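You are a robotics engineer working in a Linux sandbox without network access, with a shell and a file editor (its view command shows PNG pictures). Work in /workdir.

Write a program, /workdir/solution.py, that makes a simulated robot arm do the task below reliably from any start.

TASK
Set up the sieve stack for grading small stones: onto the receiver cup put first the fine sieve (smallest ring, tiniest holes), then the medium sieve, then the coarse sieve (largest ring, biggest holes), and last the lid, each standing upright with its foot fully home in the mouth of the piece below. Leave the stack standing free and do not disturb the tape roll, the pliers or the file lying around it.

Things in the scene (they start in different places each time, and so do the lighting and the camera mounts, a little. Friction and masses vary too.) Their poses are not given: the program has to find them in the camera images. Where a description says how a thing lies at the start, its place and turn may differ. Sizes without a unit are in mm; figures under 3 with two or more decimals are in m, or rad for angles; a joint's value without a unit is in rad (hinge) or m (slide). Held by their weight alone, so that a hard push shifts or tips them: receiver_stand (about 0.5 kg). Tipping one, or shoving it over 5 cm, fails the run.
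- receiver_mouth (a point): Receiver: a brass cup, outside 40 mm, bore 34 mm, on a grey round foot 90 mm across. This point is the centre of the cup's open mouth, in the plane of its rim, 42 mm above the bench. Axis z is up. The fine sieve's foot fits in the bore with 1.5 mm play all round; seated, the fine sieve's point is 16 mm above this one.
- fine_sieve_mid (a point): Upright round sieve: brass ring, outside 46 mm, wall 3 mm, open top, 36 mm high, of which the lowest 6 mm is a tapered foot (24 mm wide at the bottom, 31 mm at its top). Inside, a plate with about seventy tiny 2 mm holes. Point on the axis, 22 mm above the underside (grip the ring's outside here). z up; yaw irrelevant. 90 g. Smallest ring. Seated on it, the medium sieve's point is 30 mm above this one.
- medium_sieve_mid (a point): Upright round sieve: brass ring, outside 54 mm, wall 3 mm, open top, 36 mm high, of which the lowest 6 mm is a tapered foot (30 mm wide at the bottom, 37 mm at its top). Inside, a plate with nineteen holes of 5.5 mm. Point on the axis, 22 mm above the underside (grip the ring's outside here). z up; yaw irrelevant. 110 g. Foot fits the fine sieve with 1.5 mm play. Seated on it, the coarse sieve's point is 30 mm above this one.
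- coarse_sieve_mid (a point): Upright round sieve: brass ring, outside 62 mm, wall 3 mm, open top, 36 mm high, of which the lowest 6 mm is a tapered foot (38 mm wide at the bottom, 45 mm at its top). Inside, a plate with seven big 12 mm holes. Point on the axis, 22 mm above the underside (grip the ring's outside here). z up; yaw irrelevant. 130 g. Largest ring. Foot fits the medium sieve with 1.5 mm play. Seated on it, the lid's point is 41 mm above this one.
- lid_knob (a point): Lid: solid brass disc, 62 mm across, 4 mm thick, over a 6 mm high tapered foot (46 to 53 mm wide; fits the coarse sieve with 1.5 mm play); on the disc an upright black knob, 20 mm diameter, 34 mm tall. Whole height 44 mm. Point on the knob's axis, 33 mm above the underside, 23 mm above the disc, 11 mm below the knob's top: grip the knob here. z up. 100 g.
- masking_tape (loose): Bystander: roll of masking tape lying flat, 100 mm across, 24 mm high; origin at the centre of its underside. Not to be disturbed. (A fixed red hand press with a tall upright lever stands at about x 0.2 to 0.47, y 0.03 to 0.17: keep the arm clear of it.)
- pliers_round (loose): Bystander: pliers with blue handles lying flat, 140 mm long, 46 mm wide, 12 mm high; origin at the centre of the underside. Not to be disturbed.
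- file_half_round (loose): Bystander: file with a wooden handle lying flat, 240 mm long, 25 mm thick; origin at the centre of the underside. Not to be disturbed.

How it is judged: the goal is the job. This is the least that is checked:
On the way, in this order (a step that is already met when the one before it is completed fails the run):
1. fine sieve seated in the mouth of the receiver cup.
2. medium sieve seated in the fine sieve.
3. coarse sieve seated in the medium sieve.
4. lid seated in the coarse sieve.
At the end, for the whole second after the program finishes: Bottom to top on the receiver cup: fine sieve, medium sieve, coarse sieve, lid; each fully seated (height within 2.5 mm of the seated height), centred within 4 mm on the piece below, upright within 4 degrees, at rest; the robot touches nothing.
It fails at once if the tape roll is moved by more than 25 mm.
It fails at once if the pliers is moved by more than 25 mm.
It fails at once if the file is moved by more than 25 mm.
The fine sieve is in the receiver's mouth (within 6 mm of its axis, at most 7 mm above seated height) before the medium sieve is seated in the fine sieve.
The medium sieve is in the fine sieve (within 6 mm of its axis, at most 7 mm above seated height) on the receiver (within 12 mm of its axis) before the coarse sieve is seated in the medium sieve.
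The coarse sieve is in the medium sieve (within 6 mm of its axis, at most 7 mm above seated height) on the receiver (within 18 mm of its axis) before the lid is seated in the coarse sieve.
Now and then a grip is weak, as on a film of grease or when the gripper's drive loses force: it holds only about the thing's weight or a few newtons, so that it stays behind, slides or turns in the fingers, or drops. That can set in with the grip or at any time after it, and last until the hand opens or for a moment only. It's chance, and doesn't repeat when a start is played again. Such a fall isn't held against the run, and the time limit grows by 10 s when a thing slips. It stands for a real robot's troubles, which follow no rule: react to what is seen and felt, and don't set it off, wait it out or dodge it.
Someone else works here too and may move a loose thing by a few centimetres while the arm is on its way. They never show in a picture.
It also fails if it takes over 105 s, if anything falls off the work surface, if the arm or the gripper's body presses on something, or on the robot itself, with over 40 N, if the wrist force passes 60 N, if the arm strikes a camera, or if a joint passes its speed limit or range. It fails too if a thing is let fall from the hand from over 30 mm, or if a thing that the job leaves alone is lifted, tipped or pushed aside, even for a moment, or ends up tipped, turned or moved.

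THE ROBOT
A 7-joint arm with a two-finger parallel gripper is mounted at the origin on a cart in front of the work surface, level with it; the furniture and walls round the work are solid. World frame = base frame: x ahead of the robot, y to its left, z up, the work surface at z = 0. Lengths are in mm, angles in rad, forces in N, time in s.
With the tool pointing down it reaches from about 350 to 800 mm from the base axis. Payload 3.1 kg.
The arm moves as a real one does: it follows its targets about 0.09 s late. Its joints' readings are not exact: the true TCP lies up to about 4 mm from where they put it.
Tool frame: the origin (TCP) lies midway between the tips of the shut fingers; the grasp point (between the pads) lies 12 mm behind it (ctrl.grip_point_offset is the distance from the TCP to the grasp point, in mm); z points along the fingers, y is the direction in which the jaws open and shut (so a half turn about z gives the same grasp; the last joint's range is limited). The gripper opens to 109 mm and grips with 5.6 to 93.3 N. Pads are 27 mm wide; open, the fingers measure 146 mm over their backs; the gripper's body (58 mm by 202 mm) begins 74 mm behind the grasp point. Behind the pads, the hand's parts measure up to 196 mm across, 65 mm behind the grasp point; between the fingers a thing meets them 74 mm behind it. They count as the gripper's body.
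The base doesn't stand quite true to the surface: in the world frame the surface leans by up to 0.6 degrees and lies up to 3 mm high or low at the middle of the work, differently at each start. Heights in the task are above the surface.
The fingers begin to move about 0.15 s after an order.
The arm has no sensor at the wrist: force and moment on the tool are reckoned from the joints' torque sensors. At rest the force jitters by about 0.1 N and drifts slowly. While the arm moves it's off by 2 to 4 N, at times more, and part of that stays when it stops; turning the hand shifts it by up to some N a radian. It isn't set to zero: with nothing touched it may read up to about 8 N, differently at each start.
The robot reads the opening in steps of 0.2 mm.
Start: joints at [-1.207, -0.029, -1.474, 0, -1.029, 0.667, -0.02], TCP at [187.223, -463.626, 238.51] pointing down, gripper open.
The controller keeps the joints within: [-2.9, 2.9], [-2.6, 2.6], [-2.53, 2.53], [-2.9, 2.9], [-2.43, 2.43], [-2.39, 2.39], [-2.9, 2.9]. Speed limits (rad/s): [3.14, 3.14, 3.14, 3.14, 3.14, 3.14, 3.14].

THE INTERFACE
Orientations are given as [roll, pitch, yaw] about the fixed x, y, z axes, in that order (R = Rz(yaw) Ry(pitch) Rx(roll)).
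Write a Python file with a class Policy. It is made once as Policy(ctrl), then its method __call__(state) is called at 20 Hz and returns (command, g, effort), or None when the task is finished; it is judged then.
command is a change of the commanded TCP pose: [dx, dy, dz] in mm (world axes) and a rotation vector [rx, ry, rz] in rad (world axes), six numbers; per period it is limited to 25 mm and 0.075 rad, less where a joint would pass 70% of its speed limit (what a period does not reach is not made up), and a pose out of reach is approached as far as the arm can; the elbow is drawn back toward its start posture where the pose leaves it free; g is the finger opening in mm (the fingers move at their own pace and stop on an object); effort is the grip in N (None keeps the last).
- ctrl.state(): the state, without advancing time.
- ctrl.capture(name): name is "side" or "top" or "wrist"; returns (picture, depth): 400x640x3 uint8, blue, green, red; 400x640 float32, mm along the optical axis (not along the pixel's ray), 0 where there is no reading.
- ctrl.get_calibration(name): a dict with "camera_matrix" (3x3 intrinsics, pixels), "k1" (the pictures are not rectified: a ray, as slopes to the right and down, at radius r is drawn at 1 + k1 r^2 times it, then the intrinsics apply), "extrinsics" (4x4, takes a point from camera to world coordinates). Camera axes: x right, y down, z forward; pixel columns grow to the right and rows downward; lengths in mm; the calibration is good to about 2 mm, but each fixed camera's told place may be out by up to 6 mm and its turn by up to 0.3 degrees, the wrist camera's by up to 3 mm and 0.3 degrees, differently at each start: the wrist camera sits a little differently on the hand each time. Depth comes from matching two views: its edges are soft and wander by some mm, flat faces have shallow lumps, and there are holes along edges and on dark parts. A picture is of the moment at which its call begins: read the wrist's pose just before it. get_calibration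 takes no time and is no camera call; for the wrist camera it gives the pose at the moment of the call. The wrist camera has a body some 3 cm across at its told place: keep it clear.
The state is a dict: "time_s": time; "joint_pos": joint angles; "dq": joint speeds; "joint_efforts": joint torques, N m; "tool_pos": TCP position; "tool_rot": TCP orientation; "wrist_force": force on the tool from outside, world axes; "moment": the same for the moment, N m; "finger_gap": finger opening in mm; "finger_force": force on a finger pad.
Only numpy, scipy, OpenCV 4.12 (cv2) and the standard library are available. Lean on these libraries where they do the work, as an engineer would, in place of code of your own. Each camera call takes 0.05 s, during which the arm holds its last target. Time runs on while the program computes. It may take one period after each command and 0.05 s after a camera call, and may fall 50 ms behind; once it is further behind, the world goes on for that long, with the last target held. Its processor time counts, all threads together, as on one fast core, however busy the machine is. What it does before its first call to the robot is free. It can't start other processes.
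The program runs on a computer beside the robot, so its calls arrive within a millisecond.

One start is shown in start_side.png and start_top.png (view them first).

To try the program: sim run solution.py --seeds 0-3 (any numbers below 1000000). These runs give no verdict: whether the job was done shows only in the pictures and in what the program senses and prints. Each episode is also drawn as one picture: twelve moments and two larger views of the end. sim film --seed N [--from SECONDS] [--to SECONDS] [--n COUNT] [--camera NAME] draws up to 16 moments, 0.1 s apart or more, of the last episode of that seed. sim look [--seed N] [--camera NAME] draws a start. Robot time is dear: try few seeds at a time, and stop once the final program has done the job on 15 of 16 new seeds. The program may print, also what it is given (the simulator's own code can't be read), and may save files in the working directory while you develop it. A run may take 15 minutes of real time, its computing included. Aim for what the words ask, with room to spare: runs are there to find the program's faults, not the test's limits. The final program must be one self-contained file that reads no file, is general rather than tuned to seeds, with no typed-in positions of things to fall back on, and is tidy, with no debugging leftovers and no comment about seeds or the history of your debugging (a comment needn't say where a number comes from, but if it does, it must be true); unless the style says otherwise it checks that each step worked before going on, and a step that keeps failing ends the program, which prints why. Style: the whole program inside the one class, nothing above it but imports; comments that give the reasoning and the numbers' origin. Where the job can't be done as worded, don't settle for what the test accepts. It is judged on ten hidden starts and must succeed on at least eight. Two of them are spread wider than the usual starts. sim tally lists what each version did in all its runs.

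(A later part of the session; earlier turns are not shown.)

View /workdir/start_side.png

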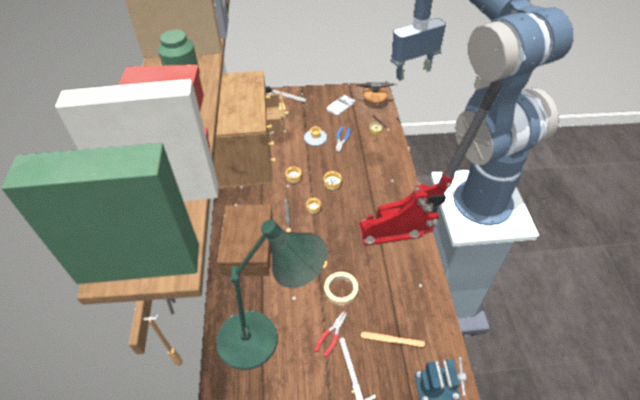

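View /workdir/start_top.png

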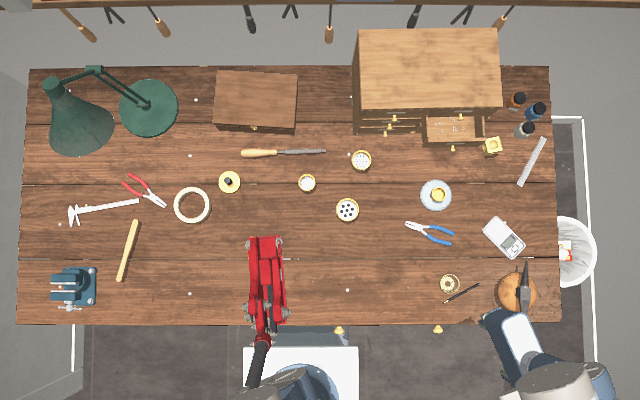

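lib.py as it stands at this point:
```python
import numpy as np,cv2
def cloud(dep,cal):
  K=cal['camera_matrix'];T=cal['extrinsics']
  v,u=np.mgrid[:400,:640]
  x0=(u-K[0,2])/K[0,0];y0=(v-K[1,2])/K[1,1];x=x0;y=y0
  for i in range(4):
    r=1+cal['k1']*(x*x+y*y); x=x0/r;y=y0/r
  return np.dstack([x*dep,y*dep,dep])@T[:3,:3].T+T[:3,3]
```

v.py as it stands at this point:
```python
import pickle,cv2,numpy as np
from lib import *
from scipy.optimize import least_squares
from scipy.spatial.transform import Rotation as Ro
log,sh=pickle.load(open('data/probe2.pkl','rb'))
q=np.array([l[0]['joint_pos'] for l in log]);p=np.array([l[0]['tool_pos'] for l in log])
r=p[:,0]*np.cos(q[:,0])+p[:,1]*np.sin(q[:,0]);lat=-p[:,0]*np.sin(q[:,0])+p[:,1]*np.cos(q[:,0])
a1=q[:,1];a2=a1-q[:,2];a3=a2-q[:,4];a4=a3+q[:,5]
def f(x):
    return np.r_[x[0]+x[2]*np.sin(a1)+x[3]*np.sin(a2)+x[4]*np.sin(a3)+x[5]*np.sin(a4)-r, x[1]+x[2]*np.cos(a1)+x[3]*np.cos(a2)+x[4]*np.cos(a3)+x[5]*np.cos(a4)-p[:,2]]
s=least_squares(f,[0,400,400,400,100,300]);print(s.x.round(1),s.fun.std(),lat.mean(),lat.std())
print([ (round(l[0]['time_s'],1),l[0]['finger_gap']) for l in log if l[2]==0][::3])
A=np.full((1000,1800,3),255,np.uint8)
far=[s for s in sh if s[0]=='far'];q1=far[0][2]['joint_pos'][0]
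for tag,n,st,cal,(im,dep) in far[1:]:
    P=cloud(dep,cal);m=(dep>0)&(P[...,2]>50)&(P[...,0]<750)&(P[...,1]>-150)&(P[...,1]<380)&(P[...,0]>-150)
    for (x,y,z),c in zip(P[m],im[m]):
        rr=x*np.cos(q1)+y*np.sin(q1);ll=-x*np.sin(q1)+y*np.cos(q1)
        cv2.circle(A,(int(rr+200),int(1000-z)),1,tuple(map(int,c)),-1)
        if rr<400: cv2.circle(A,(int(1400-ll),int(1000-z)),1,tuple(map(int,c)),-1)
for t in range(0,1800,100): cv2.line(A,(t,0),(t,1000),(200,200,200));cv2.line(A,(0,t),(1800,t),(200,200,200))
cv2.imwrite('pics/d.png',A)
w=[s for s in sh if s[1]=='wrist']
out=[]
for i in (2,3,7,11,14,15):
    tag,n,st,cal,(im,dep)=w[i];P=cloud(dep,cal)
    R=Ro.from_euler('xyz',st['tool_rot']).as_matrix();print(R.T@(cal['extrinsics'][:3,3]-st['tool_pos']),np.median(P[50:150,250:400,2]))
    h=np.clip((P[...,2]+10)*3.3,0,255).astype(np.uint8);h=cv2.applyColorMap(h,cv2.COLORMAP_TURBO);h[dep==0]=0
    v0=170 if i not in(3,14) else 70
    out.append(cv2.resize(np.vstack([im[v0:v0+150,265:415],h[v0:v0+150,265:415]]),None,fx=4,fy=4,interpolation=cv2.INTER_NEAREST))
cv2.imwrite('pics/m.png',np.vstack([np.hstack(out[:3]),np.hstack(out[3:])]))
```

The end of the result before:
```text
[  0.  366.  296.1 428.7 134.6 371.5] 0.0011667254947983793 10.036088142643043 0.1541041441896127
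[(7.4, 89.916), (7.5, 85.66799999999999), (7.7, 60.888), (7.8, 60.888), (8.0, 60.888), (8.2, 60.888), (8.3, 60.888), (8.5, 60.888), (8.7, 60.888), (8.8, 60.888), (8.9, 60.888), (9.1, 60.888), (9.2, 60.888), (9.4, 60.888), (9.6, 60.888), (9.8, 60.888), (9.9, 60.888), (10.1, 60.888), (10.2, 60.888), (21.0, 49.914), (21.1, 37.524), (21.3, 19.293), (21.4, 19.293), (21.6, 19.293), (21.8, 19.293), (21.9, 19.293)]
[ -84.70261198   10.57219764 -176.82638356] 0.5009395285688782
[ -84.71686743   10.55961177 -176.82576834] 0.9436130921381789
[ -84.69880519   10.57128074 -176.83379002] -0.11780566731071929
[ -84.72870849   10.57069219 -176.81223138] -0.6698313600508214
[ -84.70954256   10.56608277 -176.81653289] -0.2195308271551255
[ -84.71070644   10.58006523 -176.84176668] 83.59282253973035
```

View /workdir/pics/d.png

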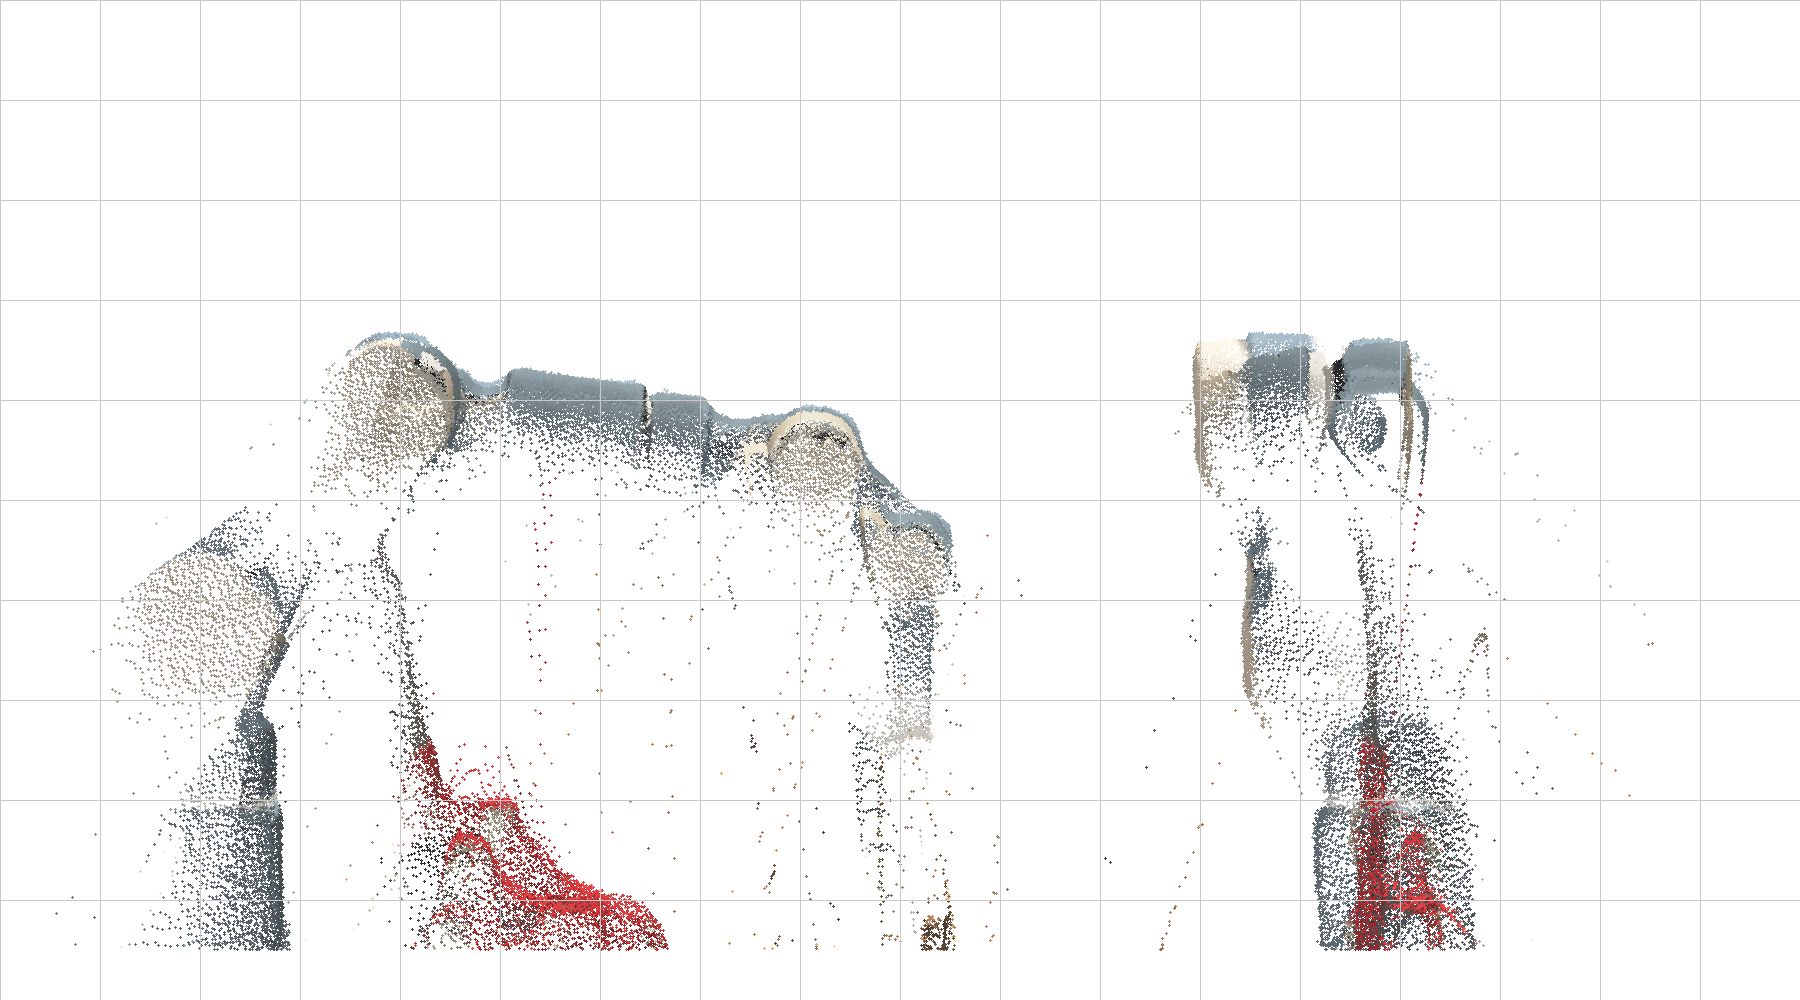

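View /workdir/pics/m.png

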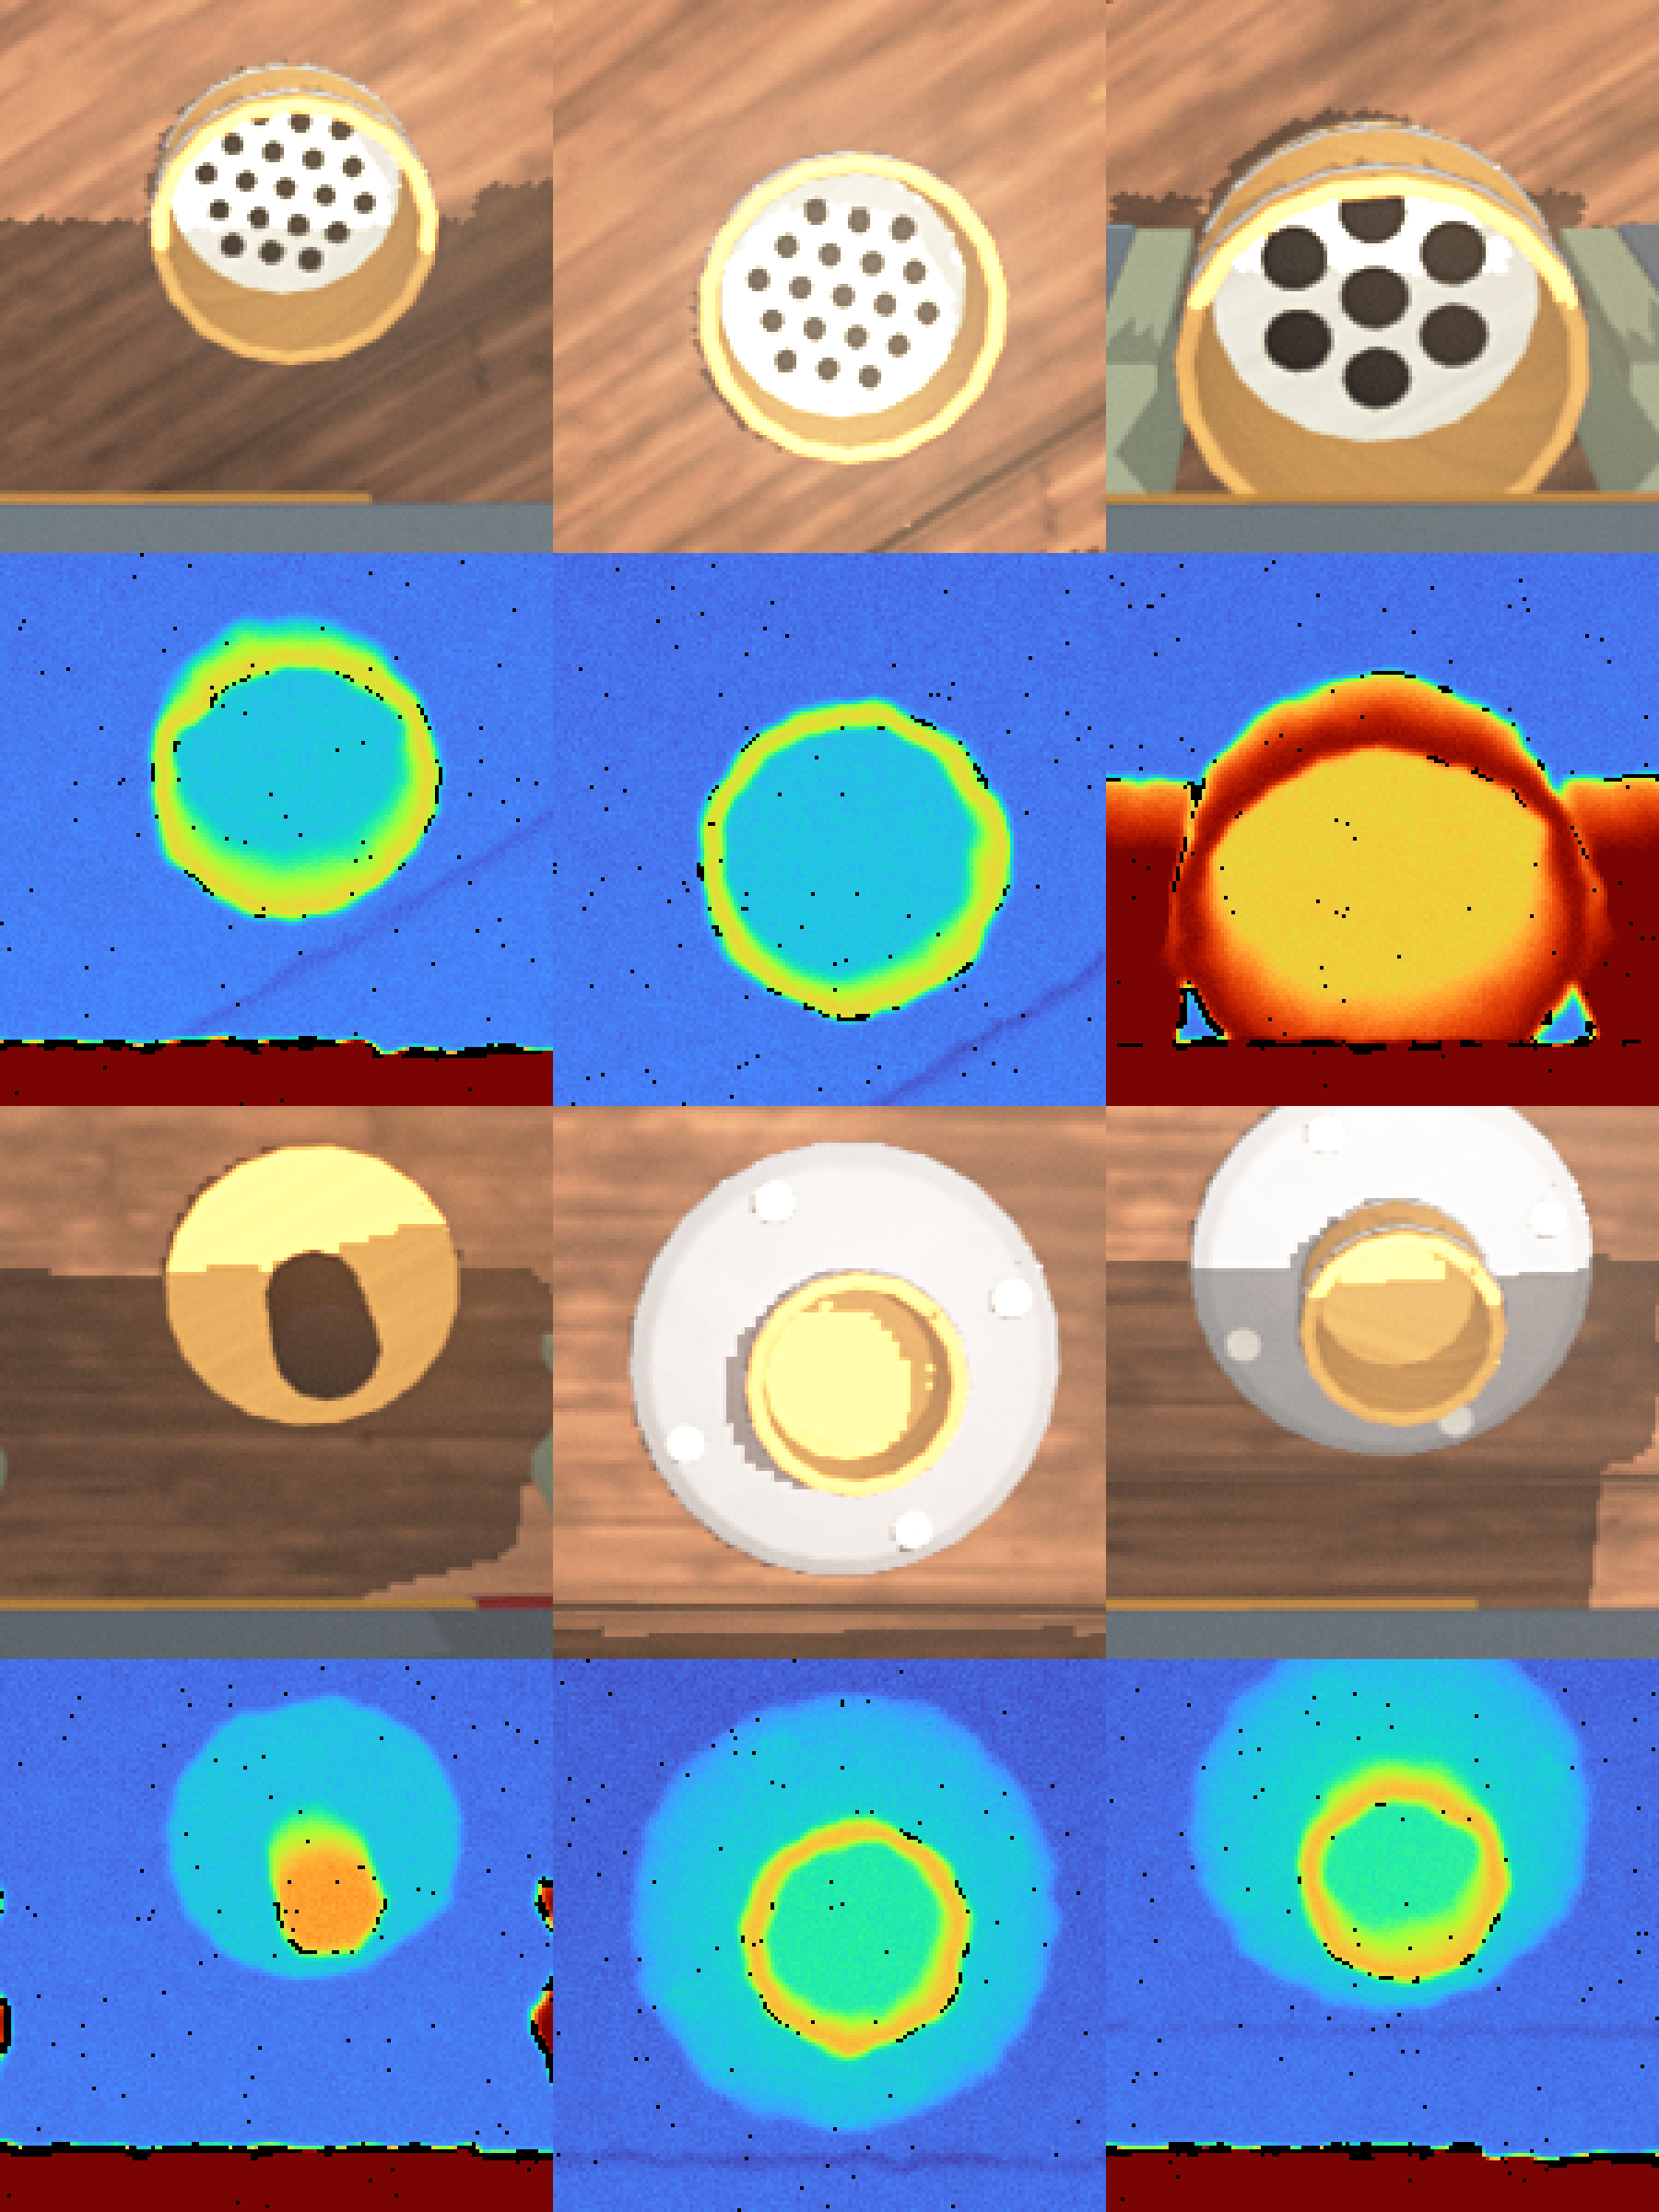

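```bash
cd /workdir; cat > v.py <<'E'
import pickle,cv2,numpy as np
from lib import *
log,sh=pickle.load(open('data/probe2.pkl','rb'))
S=[s for s in sh if s[1]=='side']
out=[]
for tag,n,st,cal,(im,dep) in S:
    im=cv2.resize(im[10:230,390:590],None,fx=2.5,fy=2.5,interpolation=cv2.INTER_CUBIC);cv2.putText(im,tag+str(st['joint_pos'][:2].round(2)),(5,20),0,.7,(0,0,255),2)
    for z in (300,400,450,500,550,600):
        p=np.array([200-(z-300)*.18,85,z,1]);c=np.linalg.inv(cal['extrinsics'])@p;x=c[:2]/c[2];x*=1+cal['k1']*x@x if 0 else 1+cal['k1']*(x@x);u=cal['camera_matrix']@np.r_[x,1]
        cv2.putText(im,'-%d'%z,(int((u[0]-390)*2.5),int((u[1]-10)*2.5)+3),0,.4,(0,255,0))
    out.append(im);print(tag,st['joint_efforts'].round(1))
cv2.imwrite('pics/m.png',np.vstack([np.hstack(out[:4]),np.hstack(out[4:8])]))
E
python3 v.py
```

View /workdir/pics/m.png

```text
start [  1.  -49.3  49.2  -2.1   2.9   0.5   0. ]
fine [ -6.7 -91.5  53.4  -3.5   5.6   0.5  -0.5]
mid [ -5.2 -66.5  48.3  -3.8   2.5  -0.5  -0. ]
lid [  2.5 -58.1  51.3  -3.9   4.1   1.1   0. ]
lid [  2.2 -71.6  47.3  -2.5   2.9  -0.4  -0.1]
recv [ -1.5 -71.1  51.1  -4.6   3.2   1.1  -0.5]
recv [ -5.  -89.7  49.1  -3.6   4.1   0.7  -0.3]
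far [  1.5 -86.7  52.1  -3.6   5.    1.4  -0.2]
```

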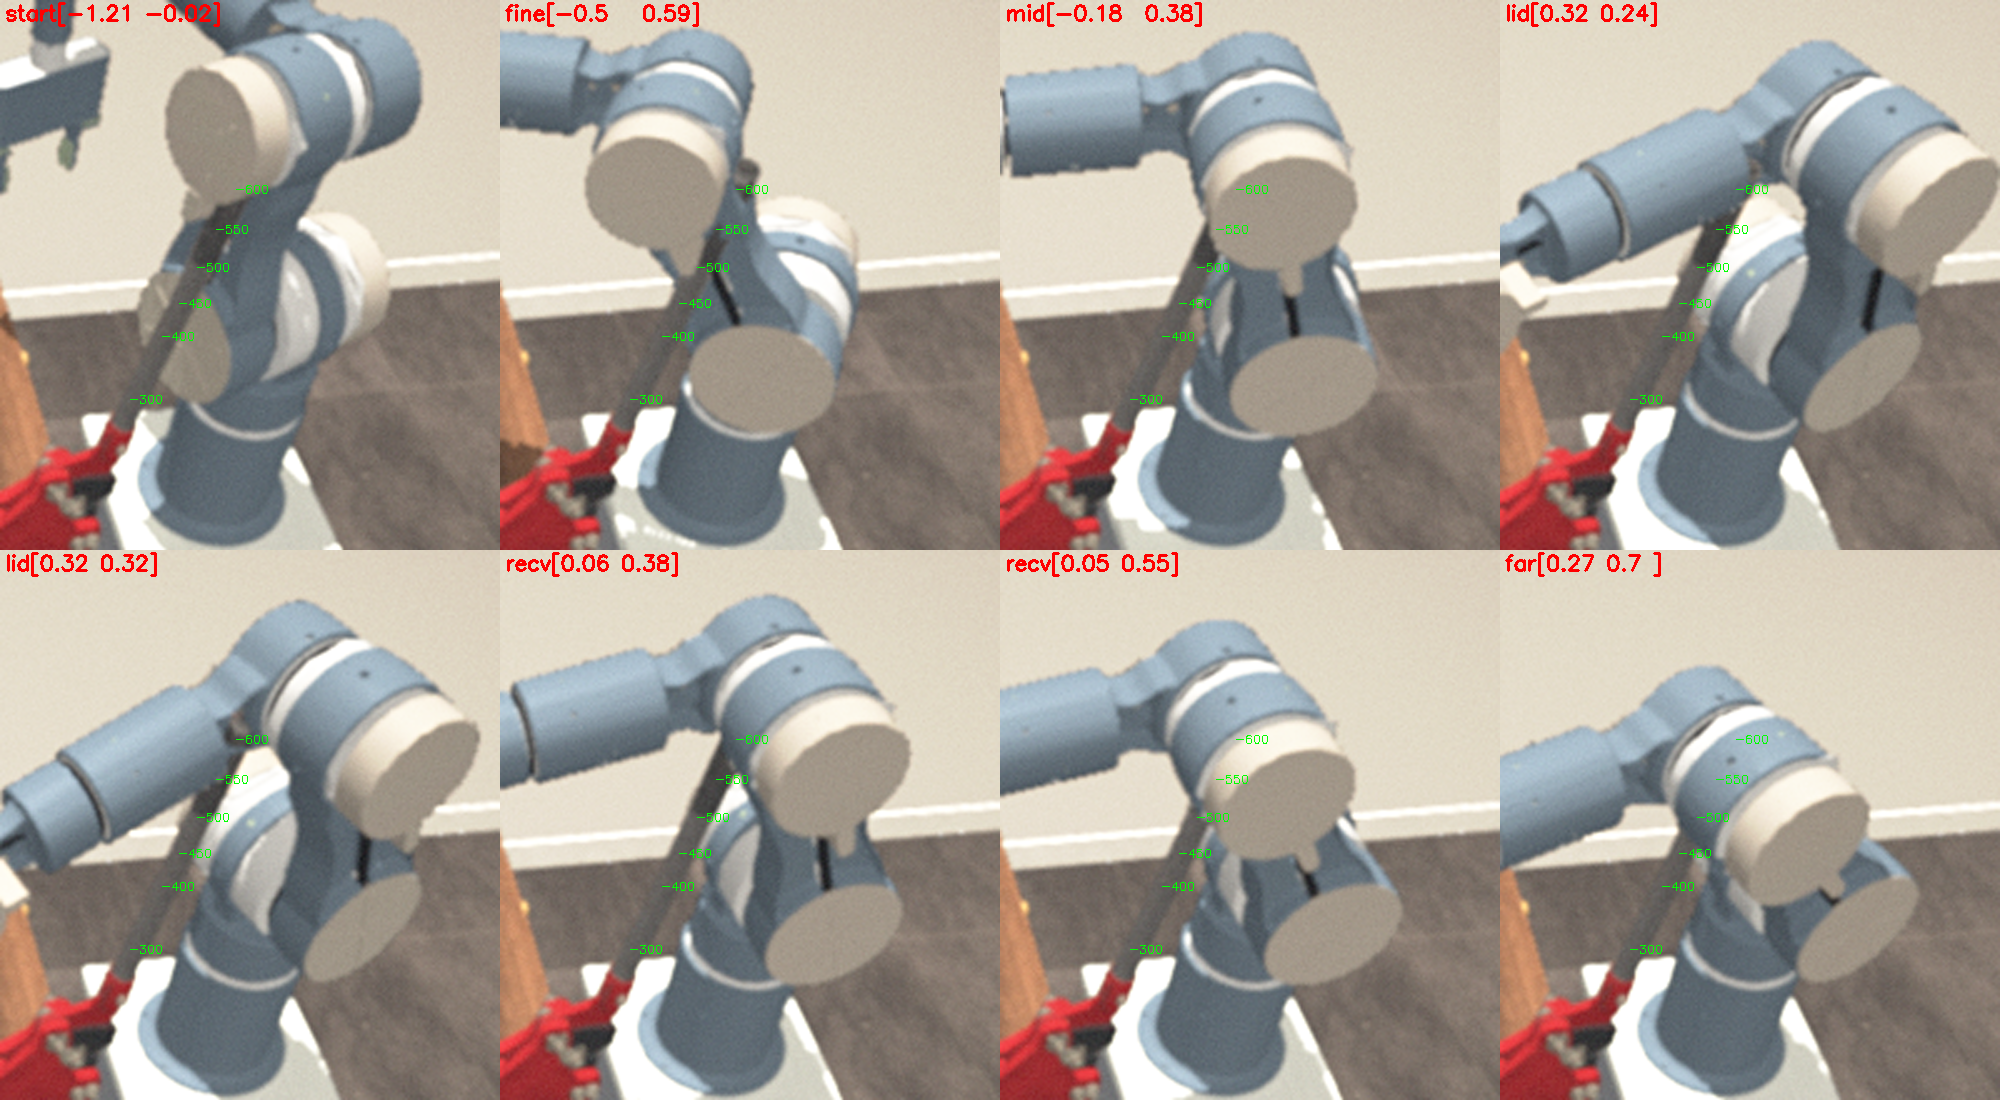

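```bash
cd /workdir; cat > v.py <<'E'
import pickle,cv2,numpy as np
from lib import *
from scipy.optimize import least_squares
from scipy.ndimage import map_coordinates
log,sh=pickle.load(open('data/probe2.pkl','rb'))
w=[s for s in sh if s[1]=='wrist']
def proj(P,cal):
    c=(P-cal['extrinsics'][:3,3])@cal['extrinsics'][:3,:3];x=c[...,:2]/c[...,2:];x=x*(1+cal['k1']*(x*x).sum(-1,keepdims=True));K=cal['camera_matrix'];return x*K[0,0]+K[:2,2]
cases=[(0,445,-305,27,36),(1,445,-305,27,36),(2,445,-305,27,36),(3,445,-305,27,36),(1,520,-205,31,36),(3,520,-205,31,36),(4,520,-205,31,36),(5,520,-205,31,36),(7,520,-205,31,64),(8,630,-320,23,36),(9,660,45,20,42),(14,660,45,20,42),(15,660,45,20,42),(11,530,180,10,44),(0,320,-410,25,25)]
out=[]
for i,x,y,R,h in cases:
    tag,n,st,cal,(im,dep)=w[i];P=cloud(dep,cal);p=P[dep>0];c=np.array([x,y],float)
    for it,tol in enumerate((16,10,5,4)):
        rho=np.hypot(*(p[:,:2]-c).T);k=(rho<R+tol)&(abs(p[:,2]-h)<3)
        if R>10:c=least_squares(lambda c:np.hypot(*(p[k,:2]-c).T)-(R-1.5),c,loss='soft_l1').x
        else:c=p[k,:2].mean(0)
    rho=np.hypot(*(p[:,:2]-c).T);k=rho<50
    zt=np.percentile(p[(abs(rho-R+1.5)<1)&(abs(p[:,2]-h)<4),2],60)
    Y=(im[...,1]*.5+im[...,2]*.5-im[...,0]*.6).astype(np.float32);a=np.linspace(0,2*np.pi,72,endpoint=False);u=np.c_[np.cos(a),np.sin(a)];rr=np.arange(-6,6.01,.25)
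    Q=np.concatenate([c+u[:,None]*(R-1.5+rr)[None,:,None],np.full((72,len(rr),1),zt)],-1);uv=proj(Q,cal);I=map_coordinates(Y,[uv[...,1],uv[...,0]],order=1)
    G=np.gradient(I,axis=1);G=np.sign(G)*np.sqrt(abs(G));S=G[:,:-12]-G[:,12:];o=rr[6:-6][S.argmax(1)]
    s=least_squares(lambda x:u@x[:2]+x[2]-o,[0,0,0],loss='cauchy',f_scale=.3)
    print(i,tag,R,c.round(2),round(zt,2),'colour-depth',s.x.round(2),np.median(abs(s.fun)).round(2))
    A=np.full((400,400,3),255,np.uint8)
    for t in range(0,400,35):cv2.line(A,(t,0),(t,400),(220,220,220));cv2.line(A,(0,t),(400,t),(220,220,220))
    for r_,z in zip(rho[k],p[k,2]):cv2.circle(A,(int(r_*7),int(350-(z-(28 if h>60 else 0))*7)),0,(0,0,0))
    cv2.putText(A,'%d %s'%(i,tag),(5,20),0,.6,(0,0,255));out.append(A)
cv2.imwrite('pics/m.png',np.vstack([np.hstack(out[i:i+5]) for i in (0,5,10)]))
E
python3 v.py
```

View /workdir/pics/m.png

```text
0 start 27 [ 444.18 -308.8 ] 35.75 colour-depth [ 1.74  0.43 -0.32] 0.61
1 med120 27 [ 442.87 -309.69] 35.73 colour-depth [-0.34  0.55  0.05] 0.13
2 med60 27 [ 443.61 -310.12] 36.48 colour-depth [-0.71  0.52  0.03] 0.15
3 med60 under cam 27 [ 443.32 -310.05] 36.3 colour-depth [-0.42  0.2  -0.28] 0.15
1 med120 31 [ 517.8  -206.43] 35.46 colour-depth [ 0.04  1.3  -0.04] 0.16
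3 med60 under cam 31 [ 517.45 -207.17] 35.79 colour-depth [ 0.5   1.08 -0.1 ] 0.24
4 coarse60 31 [ 518.18 -206.73] 35.91 colour-depth [-0.8   0.54  0.05] 0.23
5 around 31 [ 518.33 -206.86] 36.18 colour-depth [-0.47  0.21 -0.11] 0.27
7 held up 31 [ 519.89 -203.79] 64.54 colour-depth [-0.44  0.47 -0.13] 0.2
8 fine 23 [ 630.88 -327.48] 34.75 colour-depth [-0.71  0.04 -0.04] 0.22
9 mid 20 [660.35  38.67] 40.64 colour-depth [-0.1   1.04 -0.22] 0.19
14 recv 20 [660.02  39.49] 40.54 colour-depth [-0.16 -0.26 -0.29] 0.1
15 recv 20 [660.42  39.4 ] 40.84 colour-depth [-0.61 -0.07 -0.11] 0.18
11 lid 10 [532.55 174.76] 43.74 colour-depth [-0.87  0.1   2.73] 0.39
Traceback (most recent call last):
  File "/workdir/v.py", line 18, in <module>
    zt=np.percentile(p[(abs(rho-R+1.5)<1)&(abs(p[:,2]-h)<4),2],60)
IndexError: index -1 is out of bounds for axis 0 with size 0
```

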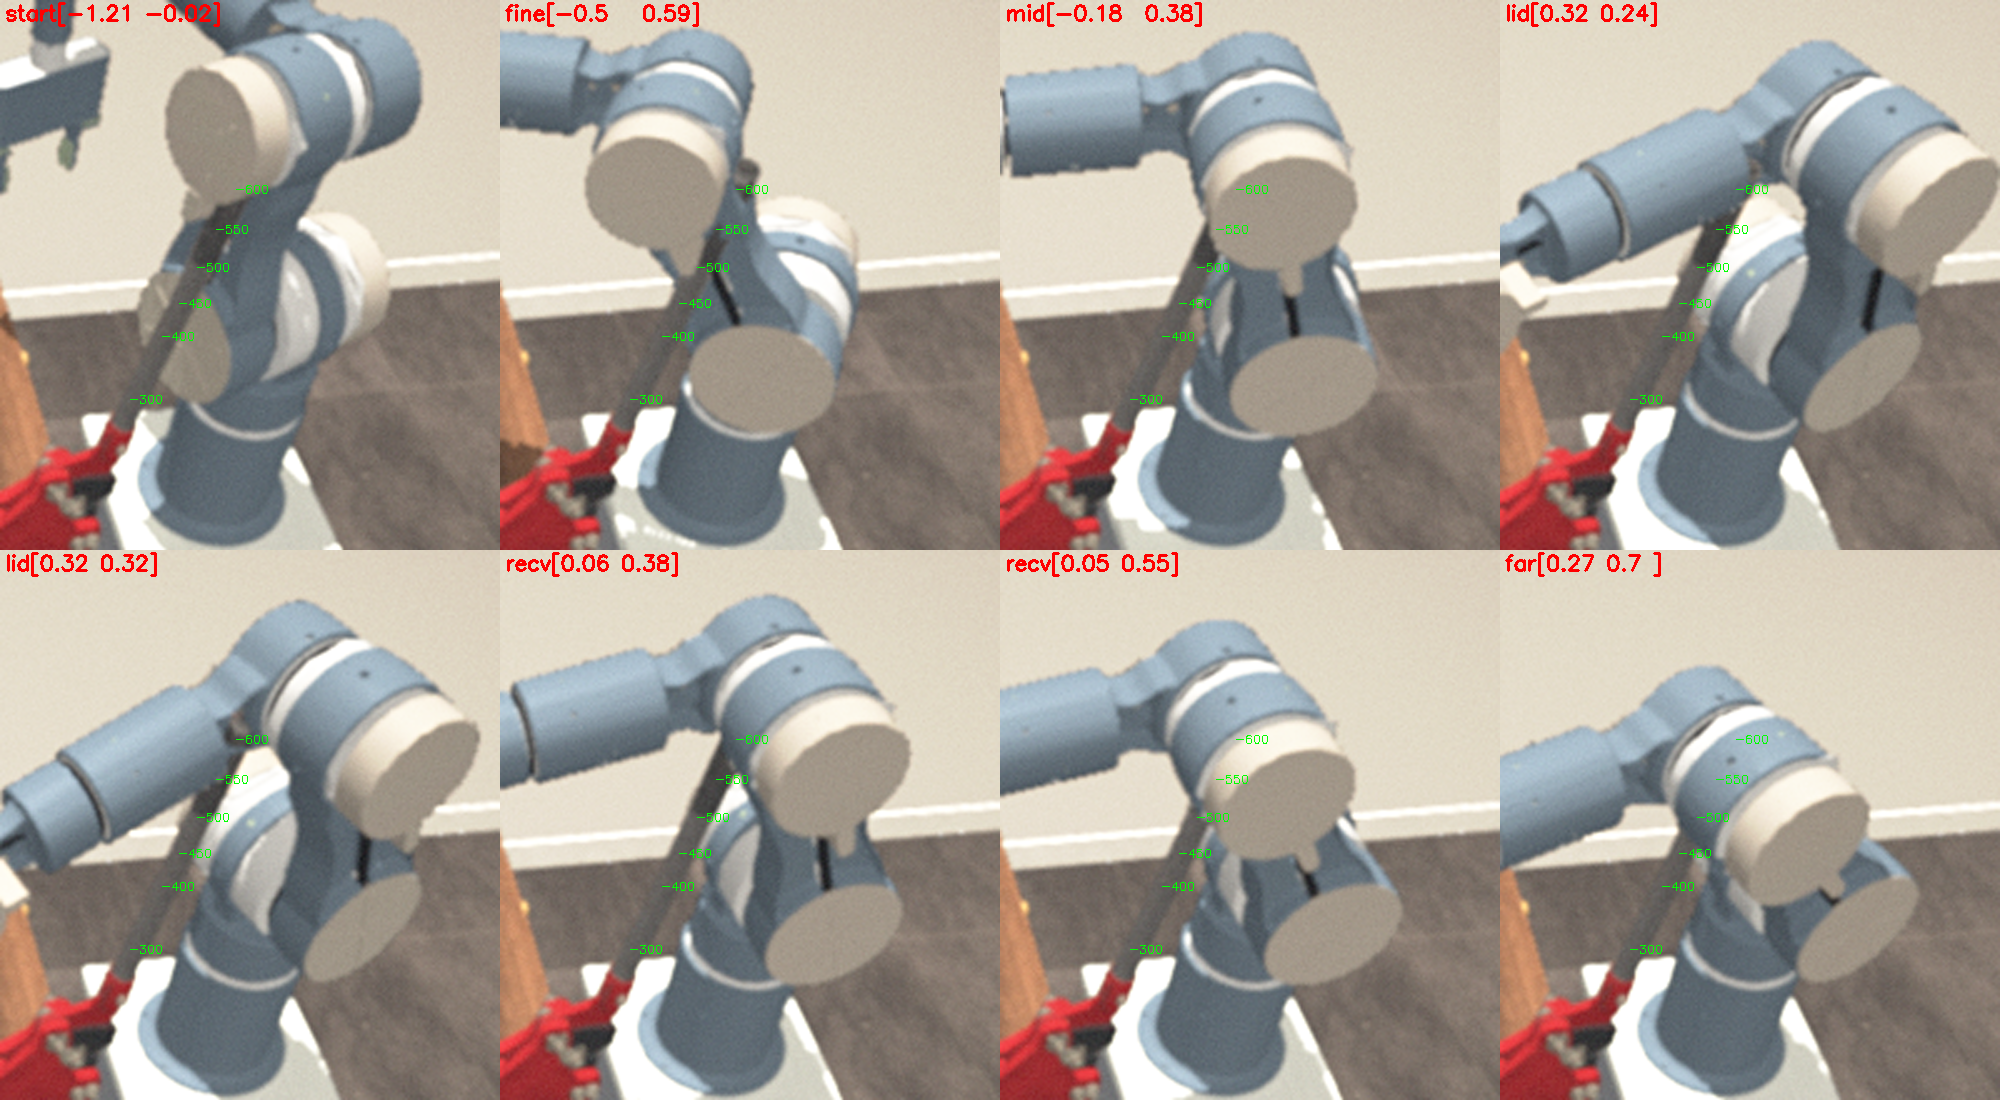

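```bash
cd /workdir; sed -i 's/(0,320,-410,25,25)/(13,530,185,10,44)/' v.py; python3 v.py | tail -1
```

View /workdir/pics/m.png

```text
13 lid held 10 [533.32 185.71] 44.38 colour-depth [-0.9   0.44  2.61] 0.38
```

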